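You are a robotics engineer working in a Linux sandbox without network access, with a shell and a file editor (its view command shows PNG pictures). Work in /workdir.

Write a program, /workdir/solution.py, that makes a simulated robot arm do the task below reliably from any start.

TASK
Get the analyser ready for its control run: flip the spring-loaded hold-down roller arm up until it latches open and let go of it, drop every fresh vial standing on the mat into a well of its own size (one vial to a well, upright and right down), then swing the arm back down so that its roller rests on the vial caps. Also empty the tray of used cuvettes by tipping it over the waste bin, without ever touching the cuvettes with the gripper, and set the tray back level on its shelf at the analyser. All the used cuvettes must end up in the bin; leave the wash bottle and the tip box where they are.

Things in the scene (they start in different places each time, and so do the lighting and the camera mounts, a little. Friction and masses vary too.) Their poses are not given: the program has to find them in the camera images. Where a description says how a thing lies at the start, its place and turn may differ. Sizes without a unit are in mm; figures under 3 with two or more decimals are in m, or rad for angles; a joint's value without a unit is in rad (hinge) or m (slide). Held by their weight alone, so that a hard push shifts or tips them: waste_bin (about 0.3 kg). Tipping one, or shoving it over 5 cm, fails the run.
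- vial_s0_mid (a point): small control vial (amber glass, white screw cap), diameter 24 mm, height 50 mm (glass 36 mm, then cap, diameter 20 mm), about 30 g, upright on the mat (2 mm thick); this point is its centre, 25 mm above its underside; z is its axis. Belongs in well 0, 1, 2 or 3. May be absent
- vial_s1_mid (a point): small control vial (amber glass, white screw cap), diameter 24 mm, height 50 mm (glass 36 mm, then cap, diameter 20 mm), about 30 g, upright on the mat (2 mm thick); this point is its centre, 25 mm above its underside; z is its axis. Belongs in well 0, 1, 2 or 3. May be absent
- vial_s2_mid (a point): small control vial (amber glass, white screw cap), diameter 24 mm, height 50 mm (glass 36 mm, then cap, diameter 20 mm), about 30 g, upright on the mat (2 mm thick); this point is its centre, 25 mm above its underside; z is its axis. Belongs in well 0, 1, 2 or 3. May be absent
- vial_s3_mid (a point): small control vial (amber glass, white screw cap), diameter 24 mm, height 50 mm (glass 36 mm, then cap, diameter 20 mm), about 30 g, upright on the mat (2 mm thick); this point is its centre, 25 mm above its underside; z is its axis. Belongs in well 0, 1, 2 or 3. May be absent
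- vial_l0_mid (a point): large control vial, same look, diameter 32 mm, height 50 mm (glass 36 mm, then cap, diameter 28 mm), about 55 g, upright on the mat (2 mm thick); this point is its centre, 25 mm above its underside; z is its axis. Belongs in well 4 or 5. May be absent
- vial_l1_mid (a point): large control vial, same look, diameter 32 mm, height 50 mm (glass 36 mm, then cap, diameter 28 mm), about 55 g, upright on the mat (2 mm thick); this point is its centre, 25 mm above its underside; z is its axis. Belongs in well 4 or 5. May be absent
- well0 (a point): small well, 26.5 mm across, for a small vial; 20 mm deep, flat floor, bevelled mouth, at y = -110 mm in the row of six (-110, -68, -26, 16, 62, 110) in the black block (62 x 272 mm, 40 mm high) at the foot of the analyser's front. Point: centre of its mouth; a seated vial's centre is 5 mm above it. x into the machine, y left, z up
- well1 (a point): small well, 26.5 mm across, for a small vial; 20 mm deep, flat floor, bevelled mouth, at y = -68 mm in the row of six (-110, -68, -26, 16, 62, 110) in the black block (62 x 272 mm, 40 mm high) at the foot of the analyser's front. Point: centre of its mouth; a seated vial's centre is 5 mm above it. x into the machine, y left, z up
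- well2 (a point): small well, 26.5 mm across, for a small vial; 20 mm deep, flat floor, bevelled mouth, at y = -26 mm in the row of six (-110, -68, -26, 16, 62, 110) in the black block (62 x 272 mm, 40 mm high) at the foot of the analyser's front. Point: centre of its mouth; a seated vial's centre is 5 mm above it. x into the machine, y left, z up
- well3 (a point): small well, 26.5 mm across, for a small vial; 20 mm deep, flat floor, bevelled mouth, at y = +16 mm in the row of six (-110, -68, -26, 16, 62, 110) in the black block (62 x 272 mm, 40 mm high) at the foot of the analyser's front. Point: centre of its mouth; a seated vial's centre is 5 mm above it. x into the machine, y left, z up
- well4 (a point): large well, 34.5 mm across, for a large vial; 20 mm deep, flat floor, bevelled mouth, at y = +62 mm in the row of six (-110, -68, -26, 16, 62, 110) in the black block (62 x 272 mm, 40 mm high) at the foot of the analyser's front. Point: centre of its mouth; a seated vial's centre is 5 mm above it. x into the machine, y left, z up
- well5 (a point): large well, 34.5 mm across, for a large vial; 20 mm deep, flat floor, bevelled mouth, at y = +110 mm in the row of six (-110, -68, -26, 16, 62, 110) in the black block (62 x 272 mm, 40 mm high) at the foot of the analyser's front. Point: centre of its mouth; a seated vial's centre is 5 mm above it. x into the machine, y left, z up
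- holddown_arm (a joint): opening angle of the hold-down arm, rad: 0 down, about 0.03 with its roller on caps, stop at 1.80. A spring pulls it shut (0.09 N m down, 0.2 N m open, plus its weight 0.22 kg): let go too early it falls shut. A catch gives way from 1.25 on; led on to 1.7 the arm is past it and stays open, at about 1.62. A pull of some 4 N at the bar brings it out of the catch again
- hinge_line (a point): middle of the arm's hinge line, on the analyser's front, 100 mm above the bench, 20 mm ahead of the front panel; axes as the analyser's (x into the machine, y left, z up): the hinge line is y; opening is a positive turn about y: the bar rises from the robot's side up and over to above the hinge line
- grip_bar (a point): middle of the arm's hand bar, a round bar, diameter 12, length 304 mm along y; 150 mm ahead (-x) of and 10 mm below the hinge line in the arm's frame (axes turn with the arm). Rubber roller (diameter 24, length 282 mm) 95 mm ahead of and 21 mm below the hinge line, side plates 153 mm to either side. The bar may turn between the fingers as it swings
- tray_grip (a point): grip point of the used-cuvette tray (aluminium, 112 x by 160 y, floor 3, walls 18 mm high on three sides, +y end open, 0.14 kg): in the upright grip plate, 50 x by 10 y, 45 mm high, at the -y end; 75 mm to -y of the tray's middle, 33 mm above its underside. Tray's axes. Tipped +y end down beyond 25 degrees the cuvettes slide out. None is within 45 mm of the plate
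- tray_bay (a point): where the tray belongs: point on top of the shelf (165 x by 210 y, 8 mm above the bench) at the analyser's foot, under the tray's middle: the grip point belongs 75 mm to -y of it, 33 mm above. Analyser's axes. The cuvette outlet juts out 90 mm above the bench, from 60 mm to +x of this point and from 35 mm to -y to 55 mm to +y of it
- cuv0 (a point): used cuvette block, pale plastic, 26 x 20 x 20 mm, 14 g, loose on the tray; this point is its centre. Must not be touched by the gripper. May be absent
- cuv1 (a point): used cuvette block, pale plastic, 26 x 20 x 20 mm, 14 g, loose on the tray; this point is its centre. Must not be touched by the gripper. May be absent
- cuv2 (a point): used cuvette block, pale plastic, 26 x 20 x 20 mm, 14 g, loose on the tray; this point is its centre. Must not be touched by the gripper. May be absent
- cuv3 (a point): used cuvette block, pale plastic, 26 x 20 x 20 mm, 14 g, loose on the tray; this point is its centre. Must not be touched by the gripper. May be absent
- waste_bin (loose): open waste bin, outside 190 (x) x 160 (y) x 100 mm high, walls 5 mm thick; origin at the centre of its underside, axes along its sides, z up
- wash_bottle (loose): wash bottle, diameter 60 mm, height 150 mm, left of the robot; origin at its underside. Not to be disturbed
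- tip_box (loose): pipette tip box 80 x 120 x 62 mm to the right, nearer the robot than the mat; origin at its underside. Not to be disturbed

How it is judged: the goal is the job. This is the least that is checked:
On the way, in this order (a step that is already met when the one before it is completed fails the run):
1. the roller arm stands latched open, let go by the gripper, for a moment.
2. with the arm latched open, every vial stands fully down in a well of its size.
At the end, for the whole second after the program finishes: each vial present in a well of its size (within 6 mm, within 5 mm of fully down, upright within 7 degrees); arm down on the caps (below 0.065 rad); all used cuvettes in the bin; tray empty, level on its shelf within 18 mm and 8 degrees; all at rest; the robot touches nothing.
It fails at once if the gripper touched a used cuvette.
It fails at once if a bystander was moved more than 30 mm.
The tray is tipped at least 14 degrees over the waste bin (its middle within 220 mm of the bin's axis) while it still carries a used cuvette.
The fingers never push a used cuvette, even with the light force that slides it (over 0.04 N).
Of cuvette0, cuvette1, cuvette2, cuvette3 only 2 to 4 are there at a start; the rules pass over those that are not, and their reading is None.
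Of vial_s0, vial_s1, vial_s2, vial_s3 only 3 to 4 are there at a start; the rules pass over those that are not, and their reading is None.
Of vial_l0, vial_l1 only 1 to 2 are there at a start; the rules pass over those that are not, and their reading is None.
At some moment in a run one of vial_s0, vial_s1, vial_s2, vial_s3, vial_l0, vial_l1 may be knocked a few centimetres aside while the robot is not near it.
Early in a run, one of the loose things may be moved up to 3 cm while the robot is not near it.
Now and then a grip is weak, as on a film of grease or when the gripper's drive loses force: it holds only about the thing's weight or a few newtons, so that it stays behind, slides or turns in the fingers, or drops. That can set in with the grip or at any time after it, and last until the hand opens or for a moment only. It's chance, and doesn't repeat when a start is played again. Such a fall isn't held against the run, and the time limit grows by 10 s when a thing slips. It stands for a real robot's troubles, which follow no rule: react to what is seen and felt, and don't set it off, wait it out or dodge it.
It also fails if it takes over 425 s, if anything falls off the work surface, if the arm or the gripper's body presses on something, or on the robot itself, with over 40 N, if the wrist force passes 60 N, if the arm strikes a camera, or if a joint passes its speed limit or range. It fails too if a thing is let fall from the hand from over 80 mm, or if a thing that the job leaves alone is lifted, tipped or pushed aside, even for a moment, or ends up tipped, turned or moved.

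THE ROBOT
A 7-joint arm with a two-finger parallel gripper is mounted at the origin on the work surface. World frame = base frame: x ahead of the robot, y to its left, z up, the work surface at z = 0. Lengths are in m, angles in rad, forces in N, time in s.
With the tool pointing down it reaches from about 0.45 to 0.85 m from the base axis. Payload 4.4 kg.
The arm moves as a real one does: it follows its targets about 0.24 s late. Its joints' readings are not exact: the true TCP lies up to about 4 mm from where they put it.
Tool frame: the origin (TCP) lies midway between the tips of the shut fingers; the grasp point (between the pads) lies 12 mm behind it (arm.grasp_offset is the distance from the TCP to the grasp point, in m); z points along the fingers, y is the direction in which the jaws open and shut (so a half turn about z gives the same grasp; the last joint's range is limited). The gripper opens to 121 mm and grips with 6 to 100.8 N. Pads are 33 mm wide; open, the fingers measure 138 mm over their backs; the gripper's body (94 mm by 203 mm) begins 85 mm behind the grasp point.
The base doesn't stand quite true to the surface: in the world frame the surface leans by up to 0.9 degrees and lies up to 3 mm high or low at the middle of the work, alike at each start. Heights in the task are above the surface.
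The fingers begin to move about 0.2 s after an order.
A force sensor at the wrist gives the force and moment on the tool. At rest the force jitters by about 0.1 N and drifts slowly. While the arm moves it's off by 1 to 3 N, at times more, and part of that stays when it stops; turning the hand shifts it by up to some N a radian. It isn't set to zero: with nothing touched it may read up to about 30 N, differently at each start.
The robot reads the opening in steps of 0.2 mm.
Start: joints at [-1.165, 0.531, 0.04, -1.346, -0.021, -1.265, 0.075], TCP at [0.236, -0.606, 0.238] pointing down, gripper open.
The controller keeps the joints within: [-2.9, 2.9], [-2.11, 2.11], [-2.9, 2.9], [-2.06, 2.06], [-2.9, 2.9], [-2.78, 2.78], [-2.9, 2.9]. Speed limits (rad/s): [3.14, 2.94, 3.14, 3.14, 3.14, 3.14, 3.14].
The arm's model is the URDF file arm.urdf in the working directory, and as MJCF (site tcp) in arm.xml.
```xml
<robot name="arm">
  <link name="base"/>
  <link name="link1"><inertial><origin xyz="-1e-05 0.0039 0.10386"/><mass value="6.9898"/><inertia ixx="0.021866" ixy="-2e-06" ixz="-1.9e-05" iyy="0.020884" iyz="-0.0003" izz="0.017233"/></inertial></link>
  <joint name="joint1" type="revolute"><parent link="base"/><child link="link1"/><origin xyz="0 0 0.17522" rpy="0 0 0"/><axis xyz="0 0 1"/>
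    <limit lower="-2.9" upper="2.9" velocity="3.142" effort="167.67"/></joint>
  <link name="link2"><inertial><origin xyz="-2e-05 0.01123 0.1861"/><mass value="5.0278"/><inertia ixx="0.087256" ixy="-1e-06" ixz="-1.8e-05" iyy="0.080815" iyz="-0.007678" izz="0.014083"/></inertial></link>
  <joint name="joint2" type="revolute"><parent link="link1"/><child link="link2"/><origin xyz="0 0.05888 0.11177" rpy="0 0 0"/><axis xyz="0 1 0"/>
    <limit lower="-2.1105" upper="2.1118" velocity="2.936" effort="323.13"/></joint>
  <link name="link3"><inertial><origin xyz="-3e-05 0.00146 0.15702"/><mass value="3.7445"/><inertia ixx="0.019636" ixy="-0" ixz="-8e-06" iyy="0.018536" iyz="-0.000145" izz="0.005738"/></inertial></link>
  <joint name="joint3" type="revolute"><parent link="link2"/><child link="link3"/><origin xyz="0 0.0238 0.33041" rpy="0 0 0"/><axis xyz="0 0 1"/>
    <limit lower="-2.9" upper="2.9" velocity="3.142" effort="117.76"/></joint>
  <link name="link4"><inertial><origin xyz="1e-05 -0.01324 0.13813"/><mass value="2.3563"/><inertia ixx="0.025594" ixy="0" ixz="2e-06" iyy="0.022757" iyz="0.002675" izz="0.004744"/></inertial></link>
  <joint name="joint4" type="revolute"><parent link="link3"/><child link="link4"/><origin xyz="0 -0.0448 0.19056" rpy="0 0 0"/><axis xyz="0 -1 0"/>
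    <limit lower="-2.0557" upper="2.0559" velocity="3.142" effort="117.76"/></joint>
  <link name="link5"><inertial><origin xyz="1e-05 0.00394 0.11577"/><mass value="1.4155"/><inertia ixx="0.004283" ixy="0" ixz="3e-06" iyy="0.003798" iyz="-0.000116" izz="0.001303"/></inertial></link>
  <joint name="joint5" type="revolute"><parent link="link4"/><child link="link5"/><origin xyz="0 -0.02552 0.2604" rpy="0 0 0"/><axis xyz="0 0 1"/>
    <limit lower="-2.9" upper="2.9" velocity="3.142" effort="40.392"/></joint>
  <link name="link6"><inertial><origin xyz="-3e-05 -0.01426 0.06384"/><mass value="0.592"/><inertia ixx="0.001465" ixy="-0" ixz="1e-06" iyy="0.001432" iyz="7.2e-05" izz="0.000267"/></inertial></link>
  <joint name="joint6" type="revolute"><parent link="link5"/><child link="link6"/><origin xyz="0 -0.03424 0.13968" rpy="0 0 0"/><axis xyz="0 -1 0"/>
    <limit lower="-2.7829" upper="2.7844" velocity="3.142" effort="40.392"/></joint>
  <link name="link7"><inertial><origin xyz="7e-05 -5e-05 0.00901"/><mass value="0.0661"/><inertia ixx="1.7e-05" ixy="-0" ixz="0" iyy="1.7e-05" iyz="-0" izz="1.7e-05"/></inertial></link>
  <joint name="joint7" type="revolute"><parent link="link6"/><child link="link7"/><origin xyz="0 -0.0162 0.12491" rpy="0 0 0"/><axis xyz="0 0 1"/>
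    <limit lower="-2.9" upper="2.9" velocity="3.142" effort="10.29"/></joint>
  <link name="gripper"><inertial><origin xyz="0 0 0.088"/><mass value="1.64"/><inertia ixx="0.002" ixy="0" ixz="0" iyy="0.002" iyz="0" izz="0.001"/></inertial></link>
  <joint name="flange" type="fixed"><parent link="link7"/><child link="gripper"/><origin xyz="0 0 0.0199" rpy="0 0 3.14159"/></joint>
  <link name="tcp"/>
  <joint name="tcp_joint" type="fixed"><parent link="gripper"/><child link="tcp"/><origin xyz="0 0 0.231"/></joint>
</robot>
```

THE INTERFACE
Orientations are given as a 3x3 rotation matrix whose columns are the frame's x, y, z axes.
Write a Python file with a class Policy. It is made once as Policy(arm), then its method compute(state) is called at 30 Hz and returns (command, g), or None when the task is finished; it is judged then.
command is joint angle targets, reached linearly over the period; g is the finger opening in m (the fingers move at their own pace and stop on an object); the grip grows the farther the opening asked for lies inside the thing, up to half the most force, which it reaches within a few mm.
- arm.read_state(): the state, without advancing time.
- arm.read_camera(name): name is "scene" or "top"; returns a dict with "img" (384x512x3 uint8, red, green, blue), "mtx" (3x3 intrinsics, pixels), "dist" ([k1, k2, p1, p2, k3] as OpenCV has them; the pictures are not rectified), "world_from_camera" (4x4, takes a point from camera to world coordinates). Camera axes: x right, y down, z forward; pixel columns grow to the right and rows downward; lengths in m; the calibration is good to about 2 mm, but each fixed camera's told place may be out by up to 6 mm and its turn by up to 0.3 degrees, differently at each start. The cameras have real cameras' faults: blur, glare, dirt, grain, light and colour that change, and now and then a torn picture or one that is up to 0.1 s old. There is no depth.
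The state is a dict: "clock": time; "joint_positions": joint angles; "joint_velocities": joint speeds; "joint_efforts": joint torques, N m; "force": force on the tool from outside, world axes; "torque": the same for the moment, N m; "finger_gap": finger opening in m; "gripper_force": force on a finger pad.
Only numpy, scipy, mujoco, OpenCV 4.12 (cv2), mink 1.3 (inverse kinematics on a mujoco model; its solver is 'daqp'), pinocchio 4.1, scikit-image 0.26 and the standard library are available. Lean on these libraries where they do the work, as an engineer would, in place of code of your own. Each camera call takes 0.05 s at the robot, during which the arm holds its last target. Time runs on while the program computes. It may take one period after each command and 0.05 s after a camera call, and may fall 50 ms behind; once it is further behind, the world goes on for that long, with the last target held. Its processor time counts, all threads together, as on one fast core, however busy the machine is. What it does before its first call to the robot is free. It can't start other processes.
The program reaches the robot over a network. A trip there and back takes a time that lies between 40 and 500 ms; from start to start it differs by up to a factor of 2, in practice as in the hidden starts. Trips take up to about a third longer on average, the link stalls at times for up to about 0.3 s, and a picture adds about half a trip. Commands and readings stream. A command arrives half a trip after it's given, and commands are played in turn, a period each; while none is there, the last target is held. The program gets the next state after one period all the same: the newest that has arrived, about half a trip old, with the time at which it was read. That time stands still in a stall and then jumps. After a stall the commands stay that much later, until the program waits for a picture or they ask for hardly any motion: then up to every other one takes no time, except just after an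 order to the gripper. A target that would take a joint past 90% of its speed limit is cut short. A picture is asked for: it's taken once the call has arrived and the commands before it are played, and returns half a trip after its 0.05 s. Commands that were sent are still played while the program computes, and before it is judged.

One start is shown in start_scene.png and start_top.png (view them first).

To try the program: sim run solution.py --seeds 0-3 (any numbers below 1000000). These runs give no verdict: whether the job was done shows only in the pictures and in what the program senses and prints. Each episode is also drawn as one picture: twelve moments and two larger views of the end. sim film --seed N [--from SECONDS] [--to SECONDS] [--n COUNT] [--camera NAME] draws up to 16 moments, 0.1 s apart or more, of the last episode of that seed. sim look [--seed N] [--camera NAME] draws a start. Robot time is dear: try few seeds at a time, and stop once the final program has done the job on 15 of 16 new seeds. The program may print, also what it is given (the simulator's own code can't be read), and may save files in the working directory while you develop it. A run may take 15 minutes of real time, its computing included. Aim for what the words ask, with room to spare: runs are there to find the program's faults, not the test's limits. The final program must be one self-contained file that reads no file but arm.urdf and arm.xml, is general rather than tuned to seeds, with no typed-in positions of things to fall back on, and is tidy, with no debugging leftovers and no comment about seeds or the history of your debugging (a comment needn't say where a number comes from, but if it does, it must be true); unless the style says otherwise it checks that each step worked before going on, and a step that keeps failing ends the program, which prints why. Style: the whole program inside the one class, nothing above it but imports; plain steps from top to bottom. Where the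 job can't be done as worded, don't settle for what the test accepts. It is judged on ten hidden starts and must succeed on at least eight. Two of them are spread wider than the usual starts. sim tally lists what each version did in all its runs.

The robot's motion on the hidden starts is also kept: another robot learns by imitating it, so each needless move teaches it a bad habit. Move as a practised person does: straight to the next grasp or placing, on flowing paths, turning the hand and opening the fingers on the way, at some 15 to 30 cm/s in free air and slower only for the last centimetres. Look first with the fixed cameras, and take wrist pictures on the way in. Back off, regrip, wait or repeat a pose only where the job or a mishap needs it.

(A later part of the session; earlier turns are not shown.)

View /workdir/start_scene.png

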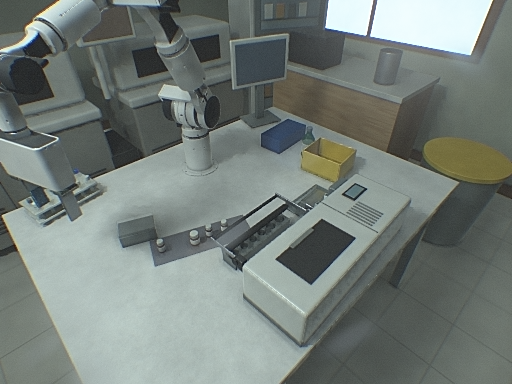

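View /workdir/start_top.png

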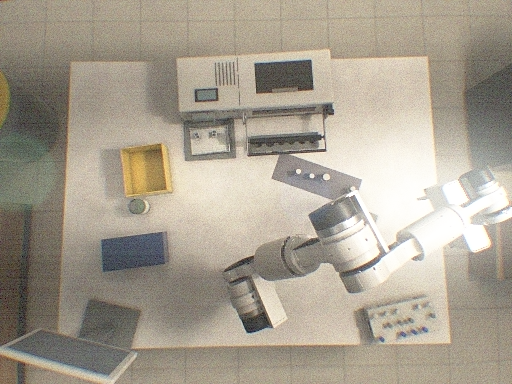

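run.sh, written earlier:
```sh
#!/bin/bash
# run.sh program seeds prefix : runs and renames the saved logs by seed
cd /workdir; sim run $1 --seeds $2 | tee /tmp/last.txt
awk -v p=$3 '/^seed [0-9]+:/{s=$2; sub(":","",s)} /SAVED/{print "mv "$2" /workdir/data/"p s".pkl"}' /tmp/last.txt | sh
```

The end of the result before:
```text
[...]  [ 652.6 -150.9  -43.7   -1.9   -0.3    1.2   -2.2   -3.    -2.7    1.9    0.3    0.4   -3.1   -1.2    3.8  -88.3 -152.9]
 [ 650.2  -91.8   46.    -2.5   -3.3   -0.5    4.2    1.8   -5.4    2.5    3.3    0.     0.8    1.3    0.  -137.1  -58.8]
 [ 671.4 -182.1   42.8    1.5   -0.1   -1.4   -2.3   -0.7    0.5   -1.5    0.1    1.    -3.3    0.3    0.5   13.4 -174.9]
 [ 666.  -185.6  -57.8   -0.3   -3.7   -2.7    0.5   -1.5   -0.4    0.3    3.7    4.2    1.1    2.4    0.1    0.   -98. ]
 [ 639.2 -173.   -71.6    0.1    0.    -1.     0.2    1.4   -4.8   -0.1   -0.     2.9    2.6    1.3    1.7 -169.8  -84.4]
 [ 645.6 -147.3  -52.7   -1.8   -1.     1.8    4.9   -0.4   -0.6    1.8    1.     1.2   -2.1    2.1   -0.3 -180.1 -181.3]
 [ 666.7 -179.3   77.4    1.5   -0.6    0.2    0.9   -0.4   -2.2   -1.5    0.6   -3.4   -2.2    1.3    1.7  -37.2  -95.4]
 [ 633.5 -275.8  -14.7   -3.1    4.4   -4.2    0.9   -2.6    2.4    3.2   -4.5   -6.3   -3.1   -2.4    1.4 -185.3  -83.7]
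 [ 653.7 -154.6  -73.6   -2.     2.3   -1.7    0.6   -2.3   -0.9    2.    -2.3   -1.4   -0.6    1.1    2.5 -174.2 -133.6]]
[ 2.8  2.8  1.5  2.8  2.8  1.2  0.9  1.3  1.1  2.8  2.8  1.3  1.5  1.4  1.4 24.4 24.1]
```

```bash
cd /workdir/dev; cat > base.py <<'E'
import numpy as np, cv2, mujoco, mink, pickle, time, os, sys
from scipy.spatial.transform import Rotation
from scipy.ndimage import convolve1d
sys.path.insert(0,'/workdir/dev')
class Base:
    DT=1/30
    def __init__(self, arm):
        self.arm=arm
        self.model=mujoco.MjModel.from_xml_path('arm.xml')
        self.ik=mink.Configuration(self.model); self.fk=mink.Configuration(self.model)
        self.reach=mink.FrameTask('tcp','site',1.,.5)
        self.posture=mink.PostureTask(self.model,[0,0,.02,0,0,0,0],gain=.05); self.posture.set_target(np.zeros(7))
        self.steps=self.job(); self.log=[]; self.pics=[]; self.tag=''; self.hand=None
    def compute(self,state):
        self.state=state
        if self.hand is None:
            self.ik.update(state['joint_positions']); p,R=self.tcp(); 
            e=Rotation.from_matrix(R@np.diag([-1,1,-1])).as_euler('ZXY'); self.hand=np.r_[p,e,state['finger_gap']]; print(self.hand)
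        c=next(self.steps,None)
        self.log.append(dict(state,hand=self.hand.copy(),p=self.tcp()[0],q=self.ik.q.copy(),tag=self.tag))
        if c is None:
            name='/workdir/data/cap_%d_%d.pkl'%(time.time()*1000%1e9,os.getpid())
            pickle.dump(dict(log=self.log,pics=self.pics),open(name,'wb')); print('SAVED',name)
        return c
    def snap(self,tag,cams=('scene','top'),n=1):
        for c in cams:
            for i in range(n):
                f=self.arm.read_camera(c); self.pics.append(dict(f,tag=tag,cam=c,hand=self.hand.copy(),st=self.arm.read_state()))
    def tcp(self):
        self.fk.update(self.state['joint_positions']); T=self.fk.get_transform_frame_to_world('tcp','site')
        return T.translation(),T.rotation().as_matrix()
    def command(self,hand):
        self.hand=hand
        R=Rotation.from_euler('ZXY',hand[3:6]).as_matrix()@np.diag([-1,1,-1])
        self.reach.set_target(mink.SE3.from_rotation_and_translation(mink.SO3.from_matrix(R),hand[:3]))
        for _ in range(2): self.ik.integrate_inplace(mink.solve_ik(self.ik,[self.reach,self.posture],1.,'daqp',1e-6),1.)
        return self.ik.q.copy(),hand[6]
    def path(self,*legs):
        P=[self.hand];t=[0]
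        for h,v in legs:
            h=np.array(h,float); d=h-P[-1]; t.append(t[-1]+max(np.linalg.norm(d[:3])/v,np.linalg.norm(d[3:6])/1.2,1e-3)); P.append(h)
        w=np.hanning(15)[1:-1]; ts=np.arange(-6*self.DT,t[-1]+7*self.DT,self.DT)
        return convolve1d(np.array([np.interp(ts,t,c) for c in np.array(P).T]).T,w/w.sum(),axis=0,mode='nearest')
    def move(self,*legs):
        for h in self.path(*legs): yield self.command(h)
    def hold(self,s,gap=None):
        h=self.hand.copy()
        if gap is not None: h[6]=gap
        for _ in range(round(s/self.DT)): yield self.command(h)
E
cat > e1.py <<'E'
import sys; sys.path.insert(0,'/workdir/dev')
from base import *
class Policy(Base):
    def job(s):
        x,y,a=.6465,-.1802,-.065
        def W(u,v,z):
            p=np.array([x+u*np.cos(a)-v*np.sin(a),y+u*np.sin(a)+v*np.cos(a),z]); p[2]+=-.002+.009*(p[0]-.6)-.003*p[1]; return p
        bar=lambda t:W(-.15*np.cos(t)-.01*np.sin(t),0,.1+.15*np.sin(t)-.01*np.cos(t))
        Y=a-np.pi/2
        H=lambda p,g,dz=0,yaw=Y:np.r_[p+[0,0,dz],yaw,0,0,g]
        s.snap('start'); s.tag='go'
        yield from s.move((H(bar(0),.045,.04),.28),(H(bar(0),.045,-.016),.08))
        yield from s.hold(.6); s.snap('baropen',n=2); s.tag='close'
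        for g in np.arange(.045,.0115,-.001): yield from s.hold(1/30,g)
        for g in (.012,.011,.010,.009): yield from s.hold(.8,g)
        yield from s.hold(.8,.011)
        s.snap('barshut',n=2); s.tag='arc'
        yield from s.move(*[(H(bar(t),.011,-.016),.13) for t in np.linspace(0,1.7,30)])
        yield from s.hold(.8); s.snap('bartop',n=2);s.tag='rel'
        yield from s.hold(1,.045)
        yield from s.move((H(bar(1.7),.045,.03),.15),(H(W(-.095,0,.28),.045,0,a-.8),.25),(H(W(-.12,0,.2),.04,0,a),.25),(H(W(-.095,-.026,.1),.04,0,a),.2))
        yield from s.hold(.6); s.snap('well',n=3); s.tag='touch'
        yield from s.move((H(W(-.118,-.047,.05),.0,0,a),.1)); yield from s.hold(1.5)
        f0=s.state['force'].copy(); h=s.hand.copy()
        while s.state['force'][2]-f0[2]<5 and h[2]>.025:
            h=h.copy(); h[2]-=.002/30; yield s.command(h)
        print('touch',s.tcp()[0],W(-.118,-.047,.04)); yield from s.hold(1); s.snap('touch',n=2); s.tag='away'
        yield from s.move((H(W(-.12,0,.15),.06,0,a),.2),(H(np.array([.62,-.45,.12]),.12,0,a),.25))
        for k,yaw in enumerate((-.3,1.27)):
            yield from s.move((H(np.array([.62,-.45,.12]),.12-.06*k,0,yaw),.25)); yield from s.hold(.6); s.snap('g%d'%k,n=3)
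E
./run.sh dev/e1.py 2 e1_
```

```text
seed 2: stopped at 4.41 s: the arm or the gripper's body pressed on something with over 40 N (gripper body/arm wrist3 on holddown_arm c2) (4.41 s)
  peaks (forces smoothed over 0.04 s; joint_speed as a share of its limit): {'wrist_N': 37.2, 'joint_speed': 0.83}
  printed:
    [ 2.36128388e-01 -6.05257575e-01  2.38205443e-01  1.94276099e+00
     -1.06360402e-04 -6.60310592e-04  1.21044000e-01]
seed 2 drawn, picture: /workdir/pics/film_17_2.png
1 run
```

View /workdir/pics/film_17_2.png

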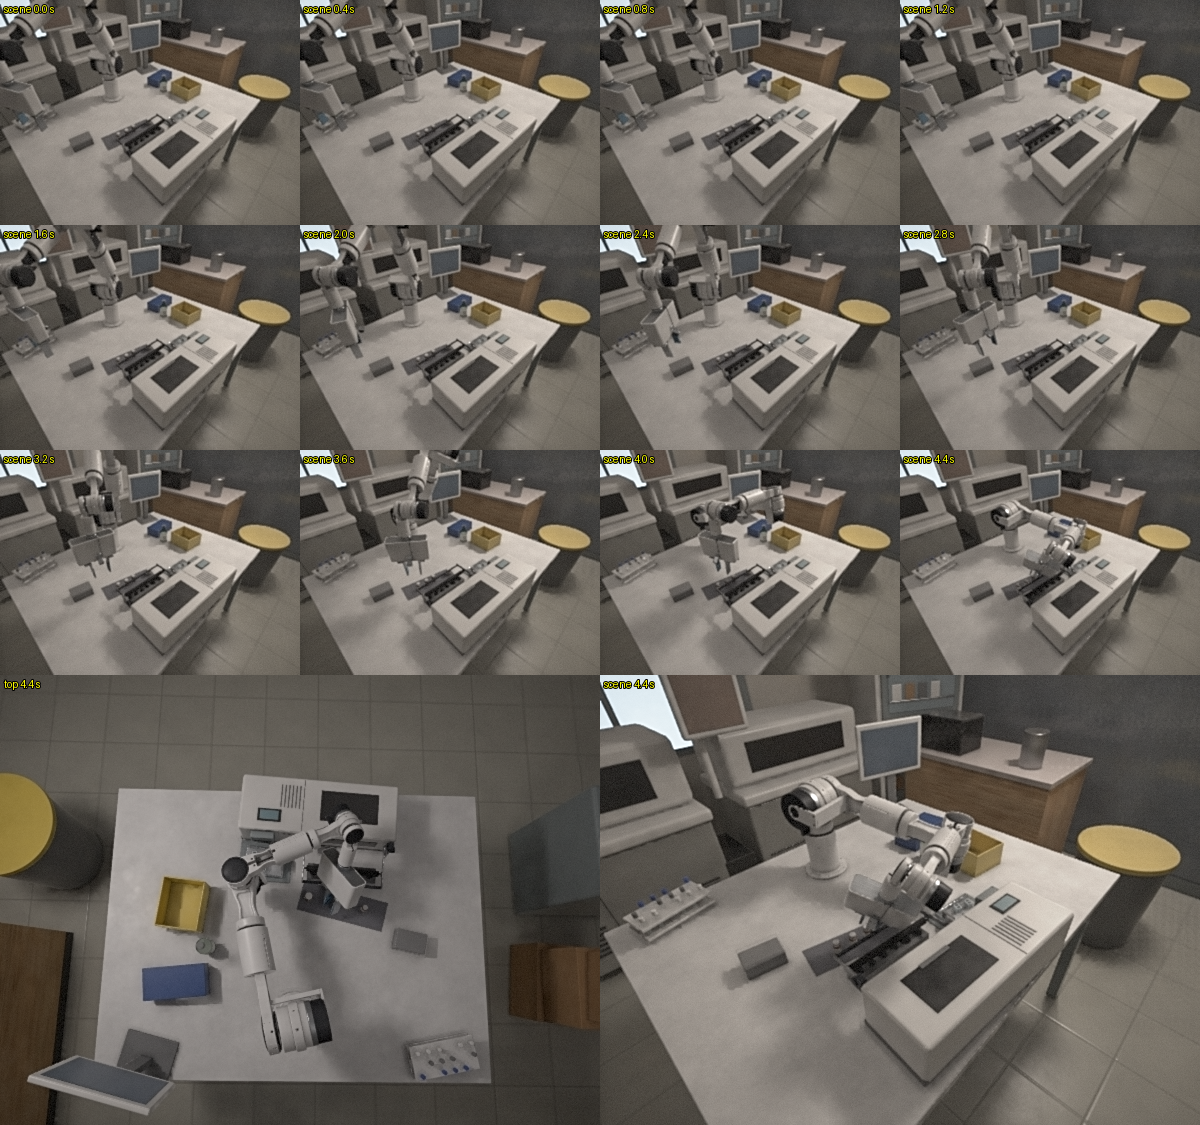

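```bash
cd /workdir/dev; sed -i 's/np.diag(\[-1,1,-1\])/np.diag([1,-1,-1])/g' base.py
cat > dry.py <<'E'
import sys,os,importlib,numpy as np
os.chdir('/workdir')
P=importlib.import_module(sys.argv[1]).Policy
st=dict(clock=0,joint_positions=np.array([-1.165,0.531,0.04,-1.346,-0.021,-1.265,0.075]),force=np.zeros(3),finger_gap=.121)
class A:
    def read_camera(s,n): return {}
    def read_state(s): return st
p=P(A());Q=[];E=[]
while (c:=p.compute(st)) is not None:
    st=dict(st,joint_positions=c[0]);Q.append(c[0]);p.state=st;E.append(np.linalg.norm(p.tcp()[0]-p.hand[:3]))
Q=np.array(Q);print(Q.min(0).round(2),Q.max(0).round(2),abs(np.diff(Q,axis=0)).max(0).round(3)*30,max(E))
E
python dry.py e1; rm ../data/cap_*
```

```text
[ 2.35901415e-01 -6.05556575e-01  2.38535033e-01 -1.19917774e+00
  2.26026618e-04  1.02111029e-05  1.21000000e-01]
touch [ 0.52569634 -0.21943615  0.02498958] [ 0.52569634 -0.21943615  0.03798958]
SAVED /workdir/data/cap_216358219_11989.pkl
[-1.16  0.37 -0.   -1.89 -0.02 -1.38 -1.85] [-0.21  0.84  0.04 -1.08  0.   -0.7   1.42] [0.54 0.39 0.12 0.69 0.06 0.39 1.23] 4.3625392606348253e-07
```

```bash
cd /workdir/dev; ./run.sh dev/e1.py 2 e1_; cat > pl.py <<'E'
import pickle,sys,numpy as np
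np.set_printoptions(linewidth=220,suppress=True,precision=1)
d=pickle.load(open('/workdir/data/%s.pkl'%sys.argv[1],'rb')); L=d['log']; f0=L[0]['force'];t0=L[0]['torque']
tags=sys.argv[2].split(','); k=int(sys.argv[3])
for i,l in enumerate(L):
    if (l['tag'] in tags or tags==['all']) and i%k==0: print(l['tag'],'%.2f'%l['clock'],'cmd',l['hand'][[0,1,2,6]]*1e3,'p',l['p']*1e3,'gap %.1f gf %.1f'%(l['finger_gap']*1e3,l['gripper_force']),'F',np.round(l['force']-f0,2).tolist(),'T',np.round(l['torque']-t0,3).tolist())
E
python pl.py e1_2 go,close,arc,rel 4
```

```text
seed 2: stopped at 35.23 s: the force at the wrist passed 60 N (35.23 s)
  peaks (forces smoothed over 0.04 s; joint_speed as a share of its limit): {'wrist_N': 64.12, 'joint_speed': 0.39}
  printed:
    [ 2.36128388e-01 -6.05257575e-01  2.38205443e-01 -1.19883167e+00
      1.06360402e-04  6.60310592e-04  1.21044000e-01]
    touch [ 0.5257384  -0.21942445  0.04182159] [ 0.52569634 -0.21943615  0.03798958]
seed 2 drawn, picture: /workdir/pics/film_18_2.png
1 run
Traceback (most recent call last):
  File "/workdir/dev/pl.py", line 3, in <module>
    d=pickle.load(open('/workdir/data/%s.pkl'%sys.argv[1],'rb')); L=d['log']; f0=L[0]['force'];t0=L[0]['torque']
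                  ~~~~^^^^^^^^^^^^^^^^^^^^^^^^^^^^^^^^^^^^^^^^^
FileNotFoundError: [Errno 2] No such file or directory: '/workdir/data/e1_2.pkl'
```

```bash
cd /workdir/dev; python - <<'E'
s=open('base.py').read()
s=s.replace("self.log=[]; self.pics=[];","self.fn='/workdir/data/cap_%d_%d.pkl'%(time.time()*1000%1e9,os.getpid()); print('SAVED',self.fn); self.fh=open(self.fn,'wb',buffering=0);")
s=s.replace("self.log.append(dict(state,hand=self.hand.copy(),p=self.tcp()[0],q=self.ik.q.copy(),tag=self.tag))","pickle.dump(dict(state,hand=self.hand.copy(),p=self.tcp()[0],q=self.ik.q.copy(),tag=self.tag),self.fh)")
a=s.index("        if c is None:"); b=s.index("        return c")
s=s[:a]+s[b:]
s=s.replace("self.pics.append(dict(f,tag=tag,cam=c,hand=self.hand.copy(),st=self.arm.read_state()))","pickle.dump(dict(f,tag=tag,cam=c,hand=self.hand.copy(),st=self.arm.read_state()),self.fh)")
open('base.py','w').write(s)
s=open('e1.py').read()
a=s.index("        yield from s.move((H(W(-.118"); b=s.index("        yield from s.move((H(W(-.12,0,.15)")
s=s[:a]+s[b:]
open('e1.py','w').write(s)
E
cat >> u.py <<'E'
def loadlog(n):
    L=[];P=[]
    with open('/workdir/data/%s.pkl'%n,'rb') as f:
        try:
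            while 1:
                r=pickle.load(f); (P if 'img' in r else L).append(r)
        except Exception: pass
    return L,P
E
sed -i "s/^d=pickle.load.*L=d\['log'\];/from u import *; L,_=loadlog(sys.argv[1]);/" pl.py
./run.sh dev/e1.py 2 e1_; python pl.py e1_2 go,close,arc,rel 4
```

```text
seed 2: stopped at 26.14 s: the force at the wrist passed 60 N (26.14 s)
  peaks (forces smoothed over 0.04 s; joint_speed as a share of its limit): {'wrist_N': 61.94, 'joint_speed': 0.39}
  printed:
    SAVED /workdir/data/cap_216461794_13790.pkl
    [ 2.36128388e-01 -6.05257575e-01  2.38205443e-01 -1.19883167e+00
      1.06360402e-04  6.60310592e-04  1.21044000e-01]
seed 2 drawn, picture: /workdir/pics/film_19_2.png
1 run
go 0.00 cmd [ 236.1 -605.3  238.2  121. ] p [ 236.1 -605.3  238.2] gap 121.0 gf 0.0 F [0.0, 0.0, 0.0] T [0.0, 0.0, 0.0]
go 0.81 cmd [ 237.6 -602.9  237.6  120.6] p [ 236.1 -605.2  238.2] gap 121.0 gf 0.0 F [0.03, 0.07, 0.2] T [-0.001, 0.009, 0.001]
go 0.91 cmd [ 246.9 -587.2  233.6  117.9] p [ 236.1 -605.3  238.2] gap 121.0 gf 0.0 F [0.04, 0.08, -0.02] T [0.004, -0.023, 0.0]
go 1.08 cmd [ 264.3 -558.3  226.3  112.8] p [ 236.1 -605.2  238.2] gap 121.0 gf 0.0 F [0.19, -0.24, 0.04] T [-0.021, -0.013, -0.01]
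go 1.19 cmd [ 283.  -527.   218.3  107.4] p [ 236.  -604.7  238.4] gap 121.0 gf 0.0 F [-0.57, -0.58, 0.57] T [-0.008, 0.021, 0.001]
go 1.34 cmd [ 301.8 -495.8  210.3  101.9] p [ 239.8 -598.4  235.8] gap 120.4 gf 0.0 F [-0.79, -1.88, -0.74] T [-0.127, 0.062, 0.02]
go 1.45 cmd [ 320.5 -464.5  202.4   96.4] p [ 248.4 -584.4  232. ] gap 118.1 gf 0.0 F [-0.49, -0.67, -1.19] T [-0.107, 0.052, 0.001]
go 1.61 cmd [ 339.3 -433.2  194.4   91. ] p [ 267.7 -554.   225. ] gap 112.4 gf 0.0 F [0.29, -0.4, 0.25] T [-0.038, 0.002, 0.003]
go 1.75 cmd [ 358.  -401.9  186.5   85.5] p [ 287.2 -522.5  217.4] gap 106.6 gf 0.0 F [-0.12, -1.09, -0.3] T [-0.016, -0.008, 0.005]
go 1.88 cmd [ 376.8 -370.6  178.5   80. ] p [ 305.9 -491.7  209.7] gap 101.0 gf 0.0 F [0.26, -0.42, 1.13] T [-0.017, -0.016, 0.02]
go 2.02 cmd [ 395.6 -339.4  170.6   74.5] p [ 324.6 -460.5  201.8] gap 95.6 gf 0.0 F [-1.51, 0.96, -0.23] T [-0.026, 0.003, 0.015]
go 2.16 cmd [ 414.3 -308.1  162.6   69.1] p [ 344.4 -427.3  193.4] gap 89.8 gf 0.0 F [-0.03, 0.27, 0.13] T [-0.024, -0.006, 0.018]
go 2.28 cmd [ 433.1 -276.8  154.6   63.6] p [ 362.  -398.   185.9] gap 84.7 gf 0.0 F [1.55, -0.64, -0.33] T [-0.037, -0.01, 0.025]
go 2.40 cmd [ 451.8 -245.5  146.7   58.1] p [ 378.3 -370.6  178.9] gap 79.9 gf 0.0 F [-1.58, 0.31, 0.25] T [-0.032, -0.008, 0.002]
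go 2.55 cmd [ 470.6 -214.2  138.7   52.7] p [ 399.3 -335.5  170. ] gap 73.8 gf 0.0 F [-1.09, -0.68, 0.89] T [-0.039, -0.021, 0.008]
go 2.67 cmd [ 487.3 -186.3  130.5   47.8] p [ 416.9 -306.3  163. ] gap 68.7 gf 0.0 F [-1.18, 0.12, -0.78] T [-0.036, -0.009, 0.006]
go 2.82 cmd [ 495.7 -172.3  121.    45.3] p [ 436.8 -273.1  154.9] gap 62.8 gf 0.0 F [-1.62, -0.92, -1.41] T [-0.041, -0.005, 0.003]
go 2.95 cmd [ 496.8 -170.5  110.5   45. ] p [ 455.5 -241.9  146.9] gap 57.3 gf 0.0 F [-0.37, -0.77, 0.39] T [-0.039, -0.026, 0.013]
go 3.09 cmd [ 496.8 -170.5   99.8   45. ] p [ 474.5 -210.   138.4] gap 51.6 gf 0.0 F [0.58, 1.03, 0.1] T [0.018, -0.051, 0.008]
go 3.17 cmd [ 496.8 -170.5   89.2   45. ] p [ 482.7 -195.8  133.5] gap 49.0 gf 0.0 F [1.11, 0.67, 0.38] T [0.043, -0.08, -0.001]
go 3.34 cmd [ 496.8 -170.5   79.    45. ] p [ 493.5 -176.4  120.9] gap 45.4 gf 0.0 F [1.2, 0.16, 0.97] T [0.035, -0.054, 0.002]
go 3.48 cmd [ 496.8 -170.5   72.9   45. ] p [ 495.9 -172.1  109.4] gap 45.0 gf 0.0 F [-0.2, 0.4, 0.21] T [-0.025, -0.02, 0.017]
go 3.62 cmd [ 496.8 -170.5   71.6   45. ] p [ 496.3 -171.4   97.8] gap 45.0 gf 0.0 F [-0.25, -1.12, 0.09] T [-0.051, -0.027, 0.015]
go 3.73 cmd [ 496.8 -170.5   71.6   45. ] p [ 496.4 -171.2   89.2] gap 45.0 gf 0.0 F [-0.39, -0.8, -0.07] T [-0.062, -0.016, 0.009]
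go 3.88 cmd [ 496.8 -170.5   71.6   45. ] p [ 496.4 -170.9   79.1] gap 45.0 gf 0.0 F [-0.43, 0.24, 0.18] T [-0.038, -0.009, 0.016]
go 4.02 cmd [ 496.8 -170.5   71.6   45. ] p [ 496.5 -170.7   74.3] gap 45.0 gf 0.0 F [-0.1, -0.11, -0.63] T [-0.063, -0.005, 0.012]
go 4.15 cmd [ 496.8 -170.5   71.6   45. ] p [ 496.8 -170.6   72.7] gap 45.0 gf 0.0 F [-0.26, -0.2, 0.18] T [-0.045, 0.0, 0.028]
close 4.28 cmd [ 496.8 -170.5   71.6   45. ] p [ 497.  -170.6   72.2] gap 45.0 gf 0.0 F [0.08, -0.22, 0.28] T [-0.063, -0.004, 0.017]
close 5.99 cmd [ 496.8 -170.5   71.6   41. ] p [ 496.8 -170.5   71.6] gap 45.0 gf 0.0 F [0.03, -0.25, 0.4] T [-0.044, -0.004, 0.018]
close 6.13 cmd [ 496.8 -170.5   71.6   37. ] p [ 496.8 -170.5   71.6] gap 45.0 gf 0.0 F [0.09, -0.21, 0.22] T [-0.055, -0.009, 0.008]
close 6.22 cmd [ 496.8 -170.5   71.6   33. ] p [ 496.8 -170.5   71.6] gap 45.0 gf 0.0 F [0.07, -0.19, 0.35] T [-0.053, 0.003, 0.009]
close 6.38 cmd [ 496.8 -170.5   71.6   29. ] p [ 496.8 -170.5   71.6] gap 43.9 gf 0.0 F [0.08, -0.18, 0.29] T [-0.05, -0.002, 0.007]
close 6.53 cmd [ 496.8 -170.5   71.6   25. ] p [ 496.8 -170.5   71.6] gap 40.5 gf 0.0 F [0.02, -0.31, 0.28] T [-0.077, -0.017, 0.003]
close 6.66 cmd [ 496.8 -170.5   71.6   21. ] p [ 496.8 -170.5   71.6] gap 36.7 gf 0.0 F [0.04, -0.33, 0.44] T [-0.045, -0.008, 0.011]
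close 6.79 cmd [ 496.8 -170.5   71.6   17. ] p [ 496.8 -170.5   71.6] gap 32.6 gf 0.0 F [0.06, -0.15, 0.27] T [-0.063, -0.007, 0.009]
close 6.93 cmd [ 496.8 -170.5   71.6   13. ] p [ 496.8 -170.5   71.6] gap 28.3 gf 0.0 F [0.09, -0.36, 0.41] T [-0.051, -0.006, 0.02]
close 7.06 cmd [ 496.8 -170.5   71.6   12. ] p [ 496.8 -170.5   71.6] gap 24.6 gf 0.0 F [0.17, -0.19, 0.35] T [-0.065, -0.004, 0.006]
close 7.19 cmd [ 496.8 -170.5   71.6   12. ] p [ 496.8 -170.5   71.6] gap 20.6 gf 0.0 F [0.25, -0.32, 0.33] T [-0.056, -0.015, 0.001]
close 7.33 cmd [ 496.8 -170.5   71.6   12. ] p [ 496.8 -170.5   71.6] gap 16.3 gf 0.0 F [0.11, -0.21, 0.17] T [-0.051, -0.001, -0.001]
close 7.46 cmd [ 496.8 -170.5   71.6   12. ] p [ 496.  -170.4   71.4] gap 12.8 gf 1.6 F [-3.27, -0.76, 0.87] T [-0.175, 0.767, 0.066]
close 7.59 cmd [ 496.8 -170.5   71.6   12. ] p [ 495.7 -170.4   71.2] gap 12.2 gf 4.5 F [-3.95, -0.53, 1.24] T [-0.102, 0.89, 0.117]
close 7.71 cmd [ 496.8 -170.5   71.6   12. ] p [ 495.7 -170.4   71.2] gap 12.2 gf 4.9 F [-4.06, -0.46, 1.11] T [-0.12, 0.873, 0.14]
close 7.86 cmd [ 496.8 -170.5   71.6   11. ] p [ 495.7 -170.4   71.2] gap 12.2 gf 4.9 F [-3.99, -0.6, 1.29] T [-0.112, 0.905, 0.133]
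close 7.98 cmd [ 496.8 -170.5   71.6   11. ] p [ 495.7 -170.4   71.2] gap 12.2 gf 4.9 F [-3.83, -0.52, 1.07] T [-0.122, 0.89, 0.136]
close 8.12 cmd [ 496.8 -170.5   71.6   11. ] p [ 495.7 -170.4   71.2] gap 12.2 gf 4.9 F [-3.75, -0.43, 1.24] T [-0.118, 0.886, 0.134]
close 8.25 cmd [ 496.8 -170.5   71.6   11. ] p [ 495.7 -170.4   71.2] gap 11.7 gf 22.8 F [-3.9, -0.11, 1.16] T [-0.03, 0.878, 0.439]
close 8.38 cmd [ 496.8 -170.5   71.6   11. ] p [ 495.6 -170.4   71.2] gap 11.7 gf 29.4 F [-3.89, 0.13, 1.26] T [0.092, 0.86, 0.501]
close 8.53 cmd [ 496.8 -170.5   71.6   11. ] p [ 495.7 -170.4   71.2] gap 11.7 gf 29.4 F [-3.58, 0.33, 0.99] T [0.081, 0.855, 0.486]
close 8.62 cmd [ 496.8 -170.5   71.6   10. ] p [ 495.7 -170.4   71.2] gap 11.7 gf 29.4 F [-3.63, 0.19, 1.29] T [0.078, 0.844, 0.497]
close 8.79 cmd [ 496.8 -170.5   71.6   10. ] p [ 495.6 -170.4   71.2] gap 11.7 gf 29.4 F [-3.71, 0.33, 1.29] T [0.09, 0.869, 0.499]
close 8.91 cmd [ 496.8 -170.5   71.6   10. ] p [ 495.6 -170.4   71.2] gap 11.7 gf 29.4 F [-3.73, 0.38, 1.13] T [0.085, 0.866, 0.503]
close 9.07 cmd [ 496.8 -170.5   71.6   10. ] p [ 495.7 -170.4   71.2] gap 11.5 gf 50.4 F [-3.77, 0.24, 1.12] T [0.128, 0.894, 0.635]
close 9.19 cmd [ 496.8 -170.5   71.6   10. ] p [ 495.6 -170.4   71.2] gap 11.5 gf 50.4 F [-3.56, 0.59, 1.25] T [0.142, 0.845, 0.654]
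close 9.32 cmd [ 496.8 -170.5   71.6   10. ] p [ 495.6 -170.4   71.2] gap 11.5 gf 50.4 F [-3.46, 0.49, 1.13] T [0.154, 0.839, 0.645]
close 9.46 cmd [ 496.8 -170.5   71.6    9. ] p [ 495.6 -170.4   71.2] gap 11.5 gf 50.4 F [-3.62, 0.75, 1.39] T [0.123, 0.841, 0.656]
close 9.59 cmd [ 496.8 -170.5   71.6    9. ] p [ 495.6 -170.4   71.2] gap 11.5 gf 50.4 F [-3.7, 0.58, 1.15] T [0.153, 0.841, 0.654]
close 9.62 cmd [ 496.8 -170.5   71.6    9. ] p [ 495.6 -170.4   71.2] gap 11.5 gf 50.4 F [-3.61, 0.62, 1.08] T [0.153, 0.836, 0.656]
close 9.85 cmd [ 496.8 -170.5   71.6    9. ] p [ 495.6 -170.4   71.2] gap 11.5 gf 50.4 F [-3.65, 0.49, 1.2] T [0.162, 0.84, 0.661]
close 9.97 cmd [ 496.8 -170.5   71.6    9. ] p [ 495.6 -170.4   71.2] gap 11.5 gf 50.4 F [-3.46, 0.44, 1.13] T [0.139, 0.853, 0.65]
close 10.13 cmd [ 496.8 -170.5   71.6    9. ] p [ 495.6 -170.4   71.2] gap 11.5 gf 50.4 F [-3.66, 0.56, 1.18] T [0.157, 0.825, 0.663]
close 10.26 cmd [ 496.8 -170.5   71.6   11. ] p [ 495.7 -170.4   71.2] gap 11.5 gf 50.4 F [-3.65, 0.5, 1.18] T [0.151, 0.832, 0.655]
close 10.37 cmd [ 496.8 -170.5   71.6   11. ] p [ 495.7 -170.4   71.2] gap 11.5 gf 50.4 F [-3.68, 0.64, 1.24] T [0.14, 0.848, 0.638]
close 10.53 cmd [ 496.8 -170.5   71.6   11. ] p [ 495.7 -170.4   71.2] gap 11.5 gf 50.4 F [-3.69, 0.54, 1.15] T [0.156, 0.842, 0.654]
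close 10.64 cmd [ 496.8 -170.5   71.6   11. ] p [ 495.7 -170.4   71.2] gap 11.5 gf 50.4 F [-3.67, 0.61, 1.27] T [0.15, 0.832, 0.647]
close 10.79 cmd [ 496.8 -170.5   71.6   11. ] p [ 495.7 -170.4   71.2] gap 11.7 gf 29.3 F [-3.32, 0.45, 1.11] T [0.109, 0.748, 0.478]
close 10.90 cmd [ 496.8 -170.5   71.6   11. ] p [ 495.6 -170.4   71.2] gap 11.7 gf 29.3 F [-3.19, 0.49, 1.15] T [0.12, 0.757, 0.498]
arc 12.65 cmd [ 496.8 -170.5   71.8   11. ] p [ 495.6 -170.4   71.2] gap 11.7 gf 29.3 F [-3.29, 0.38, 1.02] T [0.108, 0.739, 0.481]
arc 12.77 cmd [ 496.7 -170.5   76.    11. ] p [ 495.7 -170.4   71.2] gap 11.7 gf 29.3 F [-3.22, 0.47, 1.13] T [0.126, 0.754, 0.498]
arc 12.92 cmd [ 497.1 -170.5   88.9   11. ] p [ 495.6 -170.4   71.2] gap 11.7 gf 29.3 F [-3.26, 0.44, 1.13] T [0.129, 0.755, 0.49]
arc 13.04 cmd [ 498.9 -170.6  105.9   11. ] p [ 495.7 -170.4   71.2] gap 11.7 gf 29.3 F [-3.13, 0.4, 1.1] T [0.108, 0.739, 0.495]
arc 13.17 cmd [ 502.7 -170.8  122.8   11. ] p [ 495.6 -170.4   71.9] gap 11.7 gf 29.3 F [-0.35, -0.67, -2.8] T [-0.106, 0.155, 0.499]
arc 13.32 cmd [ 508.3 -171.2  139.1   11. ] p [ 495.2 -170.3   79.8] gap 11.7 gf 29.5 F [-1.64, 0.04, -4.84] T [0.106, 0.707, 0.504]
arc 13.44 cmd [ 515.8 -171.7  154.7   11. ] p [ 495.4 -170.2   92.5] gap 11.7 gf 29.7 F [-6.55, 0.96, -4.46] T [0.379, 1.648, 0.517]
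arc 13.57 cmd [ 525.  -172.3  169.3   11. ] p [ 497.  -170.2  108.3] gap 11.7 gf 29.8 F [-9.08, 1.09, -3.3] T [0.543, 2.183, 0.509]
arc 13.72 cmd [ 535.8 -173.   182.8   11. ] p [ 500.6 -170.3  125.4] gap 11.7 gf 29.8 F [-11.4, 1.38, -1.06] T [0.664, 2.752, 0.507]
arc 13.84 cmd [ 548.1 -173.8  194.9   11. ] p [ 505.4 -170.5  140.3] gap 11.7 gf 29.9 F [-13.62, 1.78, 0.98] T [0.785, 3.341, 0.514]
arc 13.96 cmd [ 561.6 -174.7  205.6   11. ] p [ 511.1 -170.8  153.7] gap 11.7 gf 30.0 F [-16.48, 3.6, 4.32] T [0.893, 4.01, 0.511]
arc 14.12 cmd [ 576.3 -175.6  214.7   11. ] p [ 520.8 -171.3  171. ] gap 11.7 gf 30.1 F [-19.68, 4.2, 8.97] T [1.164, 5.011, 0.512]
arc 14.25 cmd [ 591.9 -176.6  222.    11. ] p [ 531.3 -171.9  185.3] gap 11.7 gf 30.3 F [-24.09, 6.28, 15.14] T [1.656, 5.85, 0.489]
arc 14.35 cmd [ 608.2 -177.7  227.5   11. ] p [ 539.8 -172.4  194.9] gap 11.7 gf 30.5 F [-27.0, 7.1, 21.12] T [1.987, 6.639, 0.497]
arc 14.52 cmd [ 625.1 -178.8  231.1   11. ] p [ 557.3 -173.6  209. ] gap 11.7 gf 30.0 F [-24.41, 8.3, 26.3] T [2.247, 5.902, 0.539]
arc 14.65 cmd [ 641.8 -179.9  232.8   11. ] p [ 573.4 -174.6  218.4] gap 11.7 gf 29.6 F [-18.1, 9.15, 26.02] T [2.154, 4.32, 0.53]
arc 14.78 cmd [ 653.  -180.6  233.1   11. ] p [ 591.1 -175.7  225.8] gap 11.7 gf 29.2 F [-11.11, 7.34, 19.17] T [1.862, 2.635, 0.549]
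arc 14.87 cmd [ 655.8 -180.8  233.1   11. ] p [ 600.8 -176.2  228.9] gap 11.7 gf 29.1 F [-11.27, 5.53, 14.59] T [1.516, 2.822, 0.503]
arc 15.03 cmd [ 655.9 -180.8  233.1   11. ] p [ 622.1 -177.6  233. ] gap 11.7 gf 28.9 F [-4.81, 3.02, 5.16] T [1.111, 1.178, 0.502]
arc 15.18 cmd [ 655.9 -180.8  233.1   11. ] p [ 640.7 -178.9  234.1] gap 11.7 gf 28.9 F [-1.23, 3.1, -0.94] T [0.719, 0.509, 0.488]
arc 15.29 cmd [ 655.9 -180.8  233.1   11. ] p [ 648.3 -179.4  233.8] gap 11.7 gf 28.9 F [-3.14, 2.07, 1.57] T [0.713, 0.946, 0.48]
arc 15.43 cmd [ 655.9 -180.8  233.1   11. ] p [ 653.1 -179.8  233.5] gap 11.7 gf 29.0 F [-2.75, 2.79, 0.56] T [0.861, 0.944, 0.474]
arc 15.57 cmd [ 655.9 -180.8  233.1   11. ] p [ 654.7 -179.9  233.3] gap 11.7 gf 29.0 F [-3.48, 3.79, 0.47] T [1.058, 0.927, 0.49]
arc 15.69 cmd [ 655.9 -180.8  233.1   11. ] p [ 655.4 -180.   233.3] gap 11.7 gf 29.0 F [-3.18, 4.21, -0.64] T [1.151, 0.958, 0.484]
rel 17.52 cmd [ 655.9 -180.8  233.1   45. ] p [ 655.6 -180.   233.3] gap 11.7 gf 29.0 F [-3.37, 3.96, -0.95] T [1.141, 0.962, 0.484]
rel 17.62 cmd [ 655.9 -180.8  233.1   45. ] p [ 655.6 -180.   233.3] gap 11.7 gf 29.0 F [-3.31, 3.97, -0.75] T [1.146, 0.969, 0.485]
rel 17.77 cmd [ 655.9 -180.8  233.1   45. ] p [ 655.6 -180.   233.3] gap 11.7 gf 29.0 F [-3.13, 4.03, -0.93] T [1.148, 0.954, 0.484]
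rel 17.88 cmd [ 655.9 -180.8  233.1   45. ] p [ 655.6 -180.   233.3] gap 11.7 gf 29.0 F [-3.29, 3.98, -0.86] T [1.138, 0.967, 0.474]
rel 18.05 cmd [ 655.9 -180.8  233.1   45. ] p [ 656.2 -181.   233.9] gap 28.2 gf 0.6 F [-1.05, 0.34, -0.58] T [0.026, 0.234, 0.016]
rel 18.19 cmd [ 655.9 -180.8  233.1   45. ] p [ 656.6 -181.2  233.7] gap 43.7 gf 0.0 F [0.26, -0.4, 0.15] T [-0.059, -0.026, 0.004]
rel 18.31 cmd [ 655.9 -180.8  233.1   45. ] p [ 656.6 -181.3  233.7] gap 44.8 gf 0.0 F [0.01, -0.01, 0.31] T [-0.065, 0.015, 0.01]
rel 18.43 cmd [ 655.9 -180.8  233.1   45. ] p [ 656.6 -181.2  233.6] gap 45.0 gf 0.0 F [-0.1, -0.09, 0.29] T [-0.054, -0.005, 0.006]
rel 18.57 cmd [ 655.9 -180.8  233.7   45. ] p [ 656.6 -181.3  233.5] gap 45.0 gf 0.0 F [-0.17, -0.05, 0.19] T [-0.057, 0.003, 0.003]
rel 18.69 cmd [ 655.9 -180.8  241.1   45. ] p [ 656.6 -181.3  233.5] gap 45.0 gf 0.0 F [-0.19, -0.16, 0.2] T [-0.069, -0.007, 0.019]
rel 18.84 cmd [ 655.7 -180.8  257.9   45. ] p [ 656.6 -181.3  233.5] gap 45.0 gf 0.0 F [-0.05, -0.13, 0.1] T [-0.054, -0.015, -0.0]
rel 18.97 cmd [ 650.8 -180.5  273.3   45. ] p [ 656.8 -181.3  233.6] gap 45.0 gf 0.0 F [-0.18, 0.18, -0.08] T [-0.058, 0.011, 0.001]
rel 18.97 cmd [ 635.  -179.5  278.6   45. ] p [ 656.8 -181.3  233.6] gap 45.0 gf 0.0 F [-0.18, 0.18, -0.08] T [-0.058, 0.011, 0.001]
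rel 19.23 cmd [ 613.7 -178.1  278.7   45. ] p [ 656.2 -181.2  245.5] gap 45.0 gf 0.0 F [-0.22, -0.85, 0.39] T [-0.068, -0.019, 0.01]
rel 19.38 cmd [ 592.1 -176.7  278.5   45. ] p [ 656.2 -180.9  255.4] gap 45.0 gf 0.0 F [0.34, -0.02, -1.1] T [-0.059, -0.025, 0.021]
rel 19.51 cmd [ 570.8 -175.3  277.9   45. ] p [ 653.6 -180.7  263.7] gap 45.0 gf 0.0 F [0.9, -0.84, -0.67] T [-0.07, -0.084, 0.003]
rel 19.66 cmd [ 554.4 -174.2  272.8   44.7] p [ 643.7 -180.2  273.6] gap 45.0 gf 0.0 F [1.57, -0.46, 0.15] T [-0.048, -0.071, 0.001]
rel 19.75 cmd [ 546.1 -173.7  259.8   43.9] p [ 632.4 -179.4  276.7] gap 45.0 gf 0.0 F [-0.41, 0.12, 0.66] T [-0.05, -0.044, 0.015]
rel 19.92 cmd [ 541.1 -173.3  243.9   42.9] p [ 608.  -177.9  279.2] gap 45.0 gf 0.0 F [-1.4, 0.41, -0.61] T [-0.028, -0.023, 0.013]
rel 20.05 cmd [ 536.1 -173.   227.8   41.9] p [ 587.2 -176.6  279.4] gap 45.0 gf 0.0 F [-0.34, 0.13, 1.34] T [0.006, 0.004, 0.011]
rel 20.13 cmd [ 531.3 -172.8  211.6   40.9] p [ 575.1 -175.9  278.7] gap 45.0 gf 0.0 F [0.07, -0.1, 0.54] T [0.034, 0.041, 0.002]
rel 20.30 cmd [ 529.7 -174.8  192.7   40.2] p [ 556.9 -174.7  270.8] gap 44.5 gf 0.0 F [-0.08, -0.26, 0.71] T [0.059, 0.047, -0.016]
rel 20.45 cmd [ 533.4 -180.3  169.4   40. ] p [ 547.2 -174.1  256.2] gap 43.6 gf 0.0 F [-0.1, 0.24, 0.95] T [0.065, 0.029, -0.002]
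rel 20.59 cmd [ 539.2 -187.2  144.4   40. ] p [ 540.7 -173.6  240.2] gap 42.5 gf 0.0 F [0.2, 0.96, -0.7] T [0.084, 0.043, -0.016]
rel 20.72 cmd [ 544.9 -194.   119.9   40. ] p [ 536.  -173.4  225.7] gap 41.6 gf 0.0 F [0.59, 1.42, -0.15] T [0.104, 0.056, 0.002]
rel 20.83 cmd [ 548.9 -198.7  102.9   40. ] p [ 533.  -174.   210.8] gap 40.8 gf 0.0 F [-1.24, 0.89, 0.49] T [0.113, 0.116, -0.019]
rel 20.98 cmd [ 550.  -199.9   98.3   40. ] p [ 533.5 -177.6  188.3] gap 40.2 gf 0.0 F [0.46, 0.5, 0.68] T [0.122, 0.104, -0.027]
rel 21.12 cmd [ 550.  -200.    98.2   40. ] p [ 537.3 -183.   164.9] gap 40.0 gf 0.0 F [-0.53, 0.88, 0.79] T [0.115, 0.1, -0.042]
rel 21.23 cmd [ 550.  -200.    98.2   40. ] p [ 541.6 -188.5  143.6] gap 40.0 gf 0.0 F [-1.12, 2.18, -0.48] T [0.109, 0.087, -0.029]
rel 21.38 cmd [ 550.  -200.    98.2   40. ] p [ 546.4 -194.9  119.1] gap 40.0 gf 0.0 F [0.04, 0.76, -1.04] T [0.078, 0.066, -0.026]
rel 21.52 cmd [ 550.  -200.    98.2   40. ] p [ 548.4 -198.1  105.9] gap 40.0 gf 0.0 F [0.49, 0.33, -1.03] T [0.101, 0.063, -0.033]
rel 21.64 cmd [ 550.  -200.    98.2   40. ] p [ 549.5 -199.2  101.4] gap 40.0 gf 0.0 F [-0.25, 0.48, -0.26] T [0.093, 0.068, -0.031]
```

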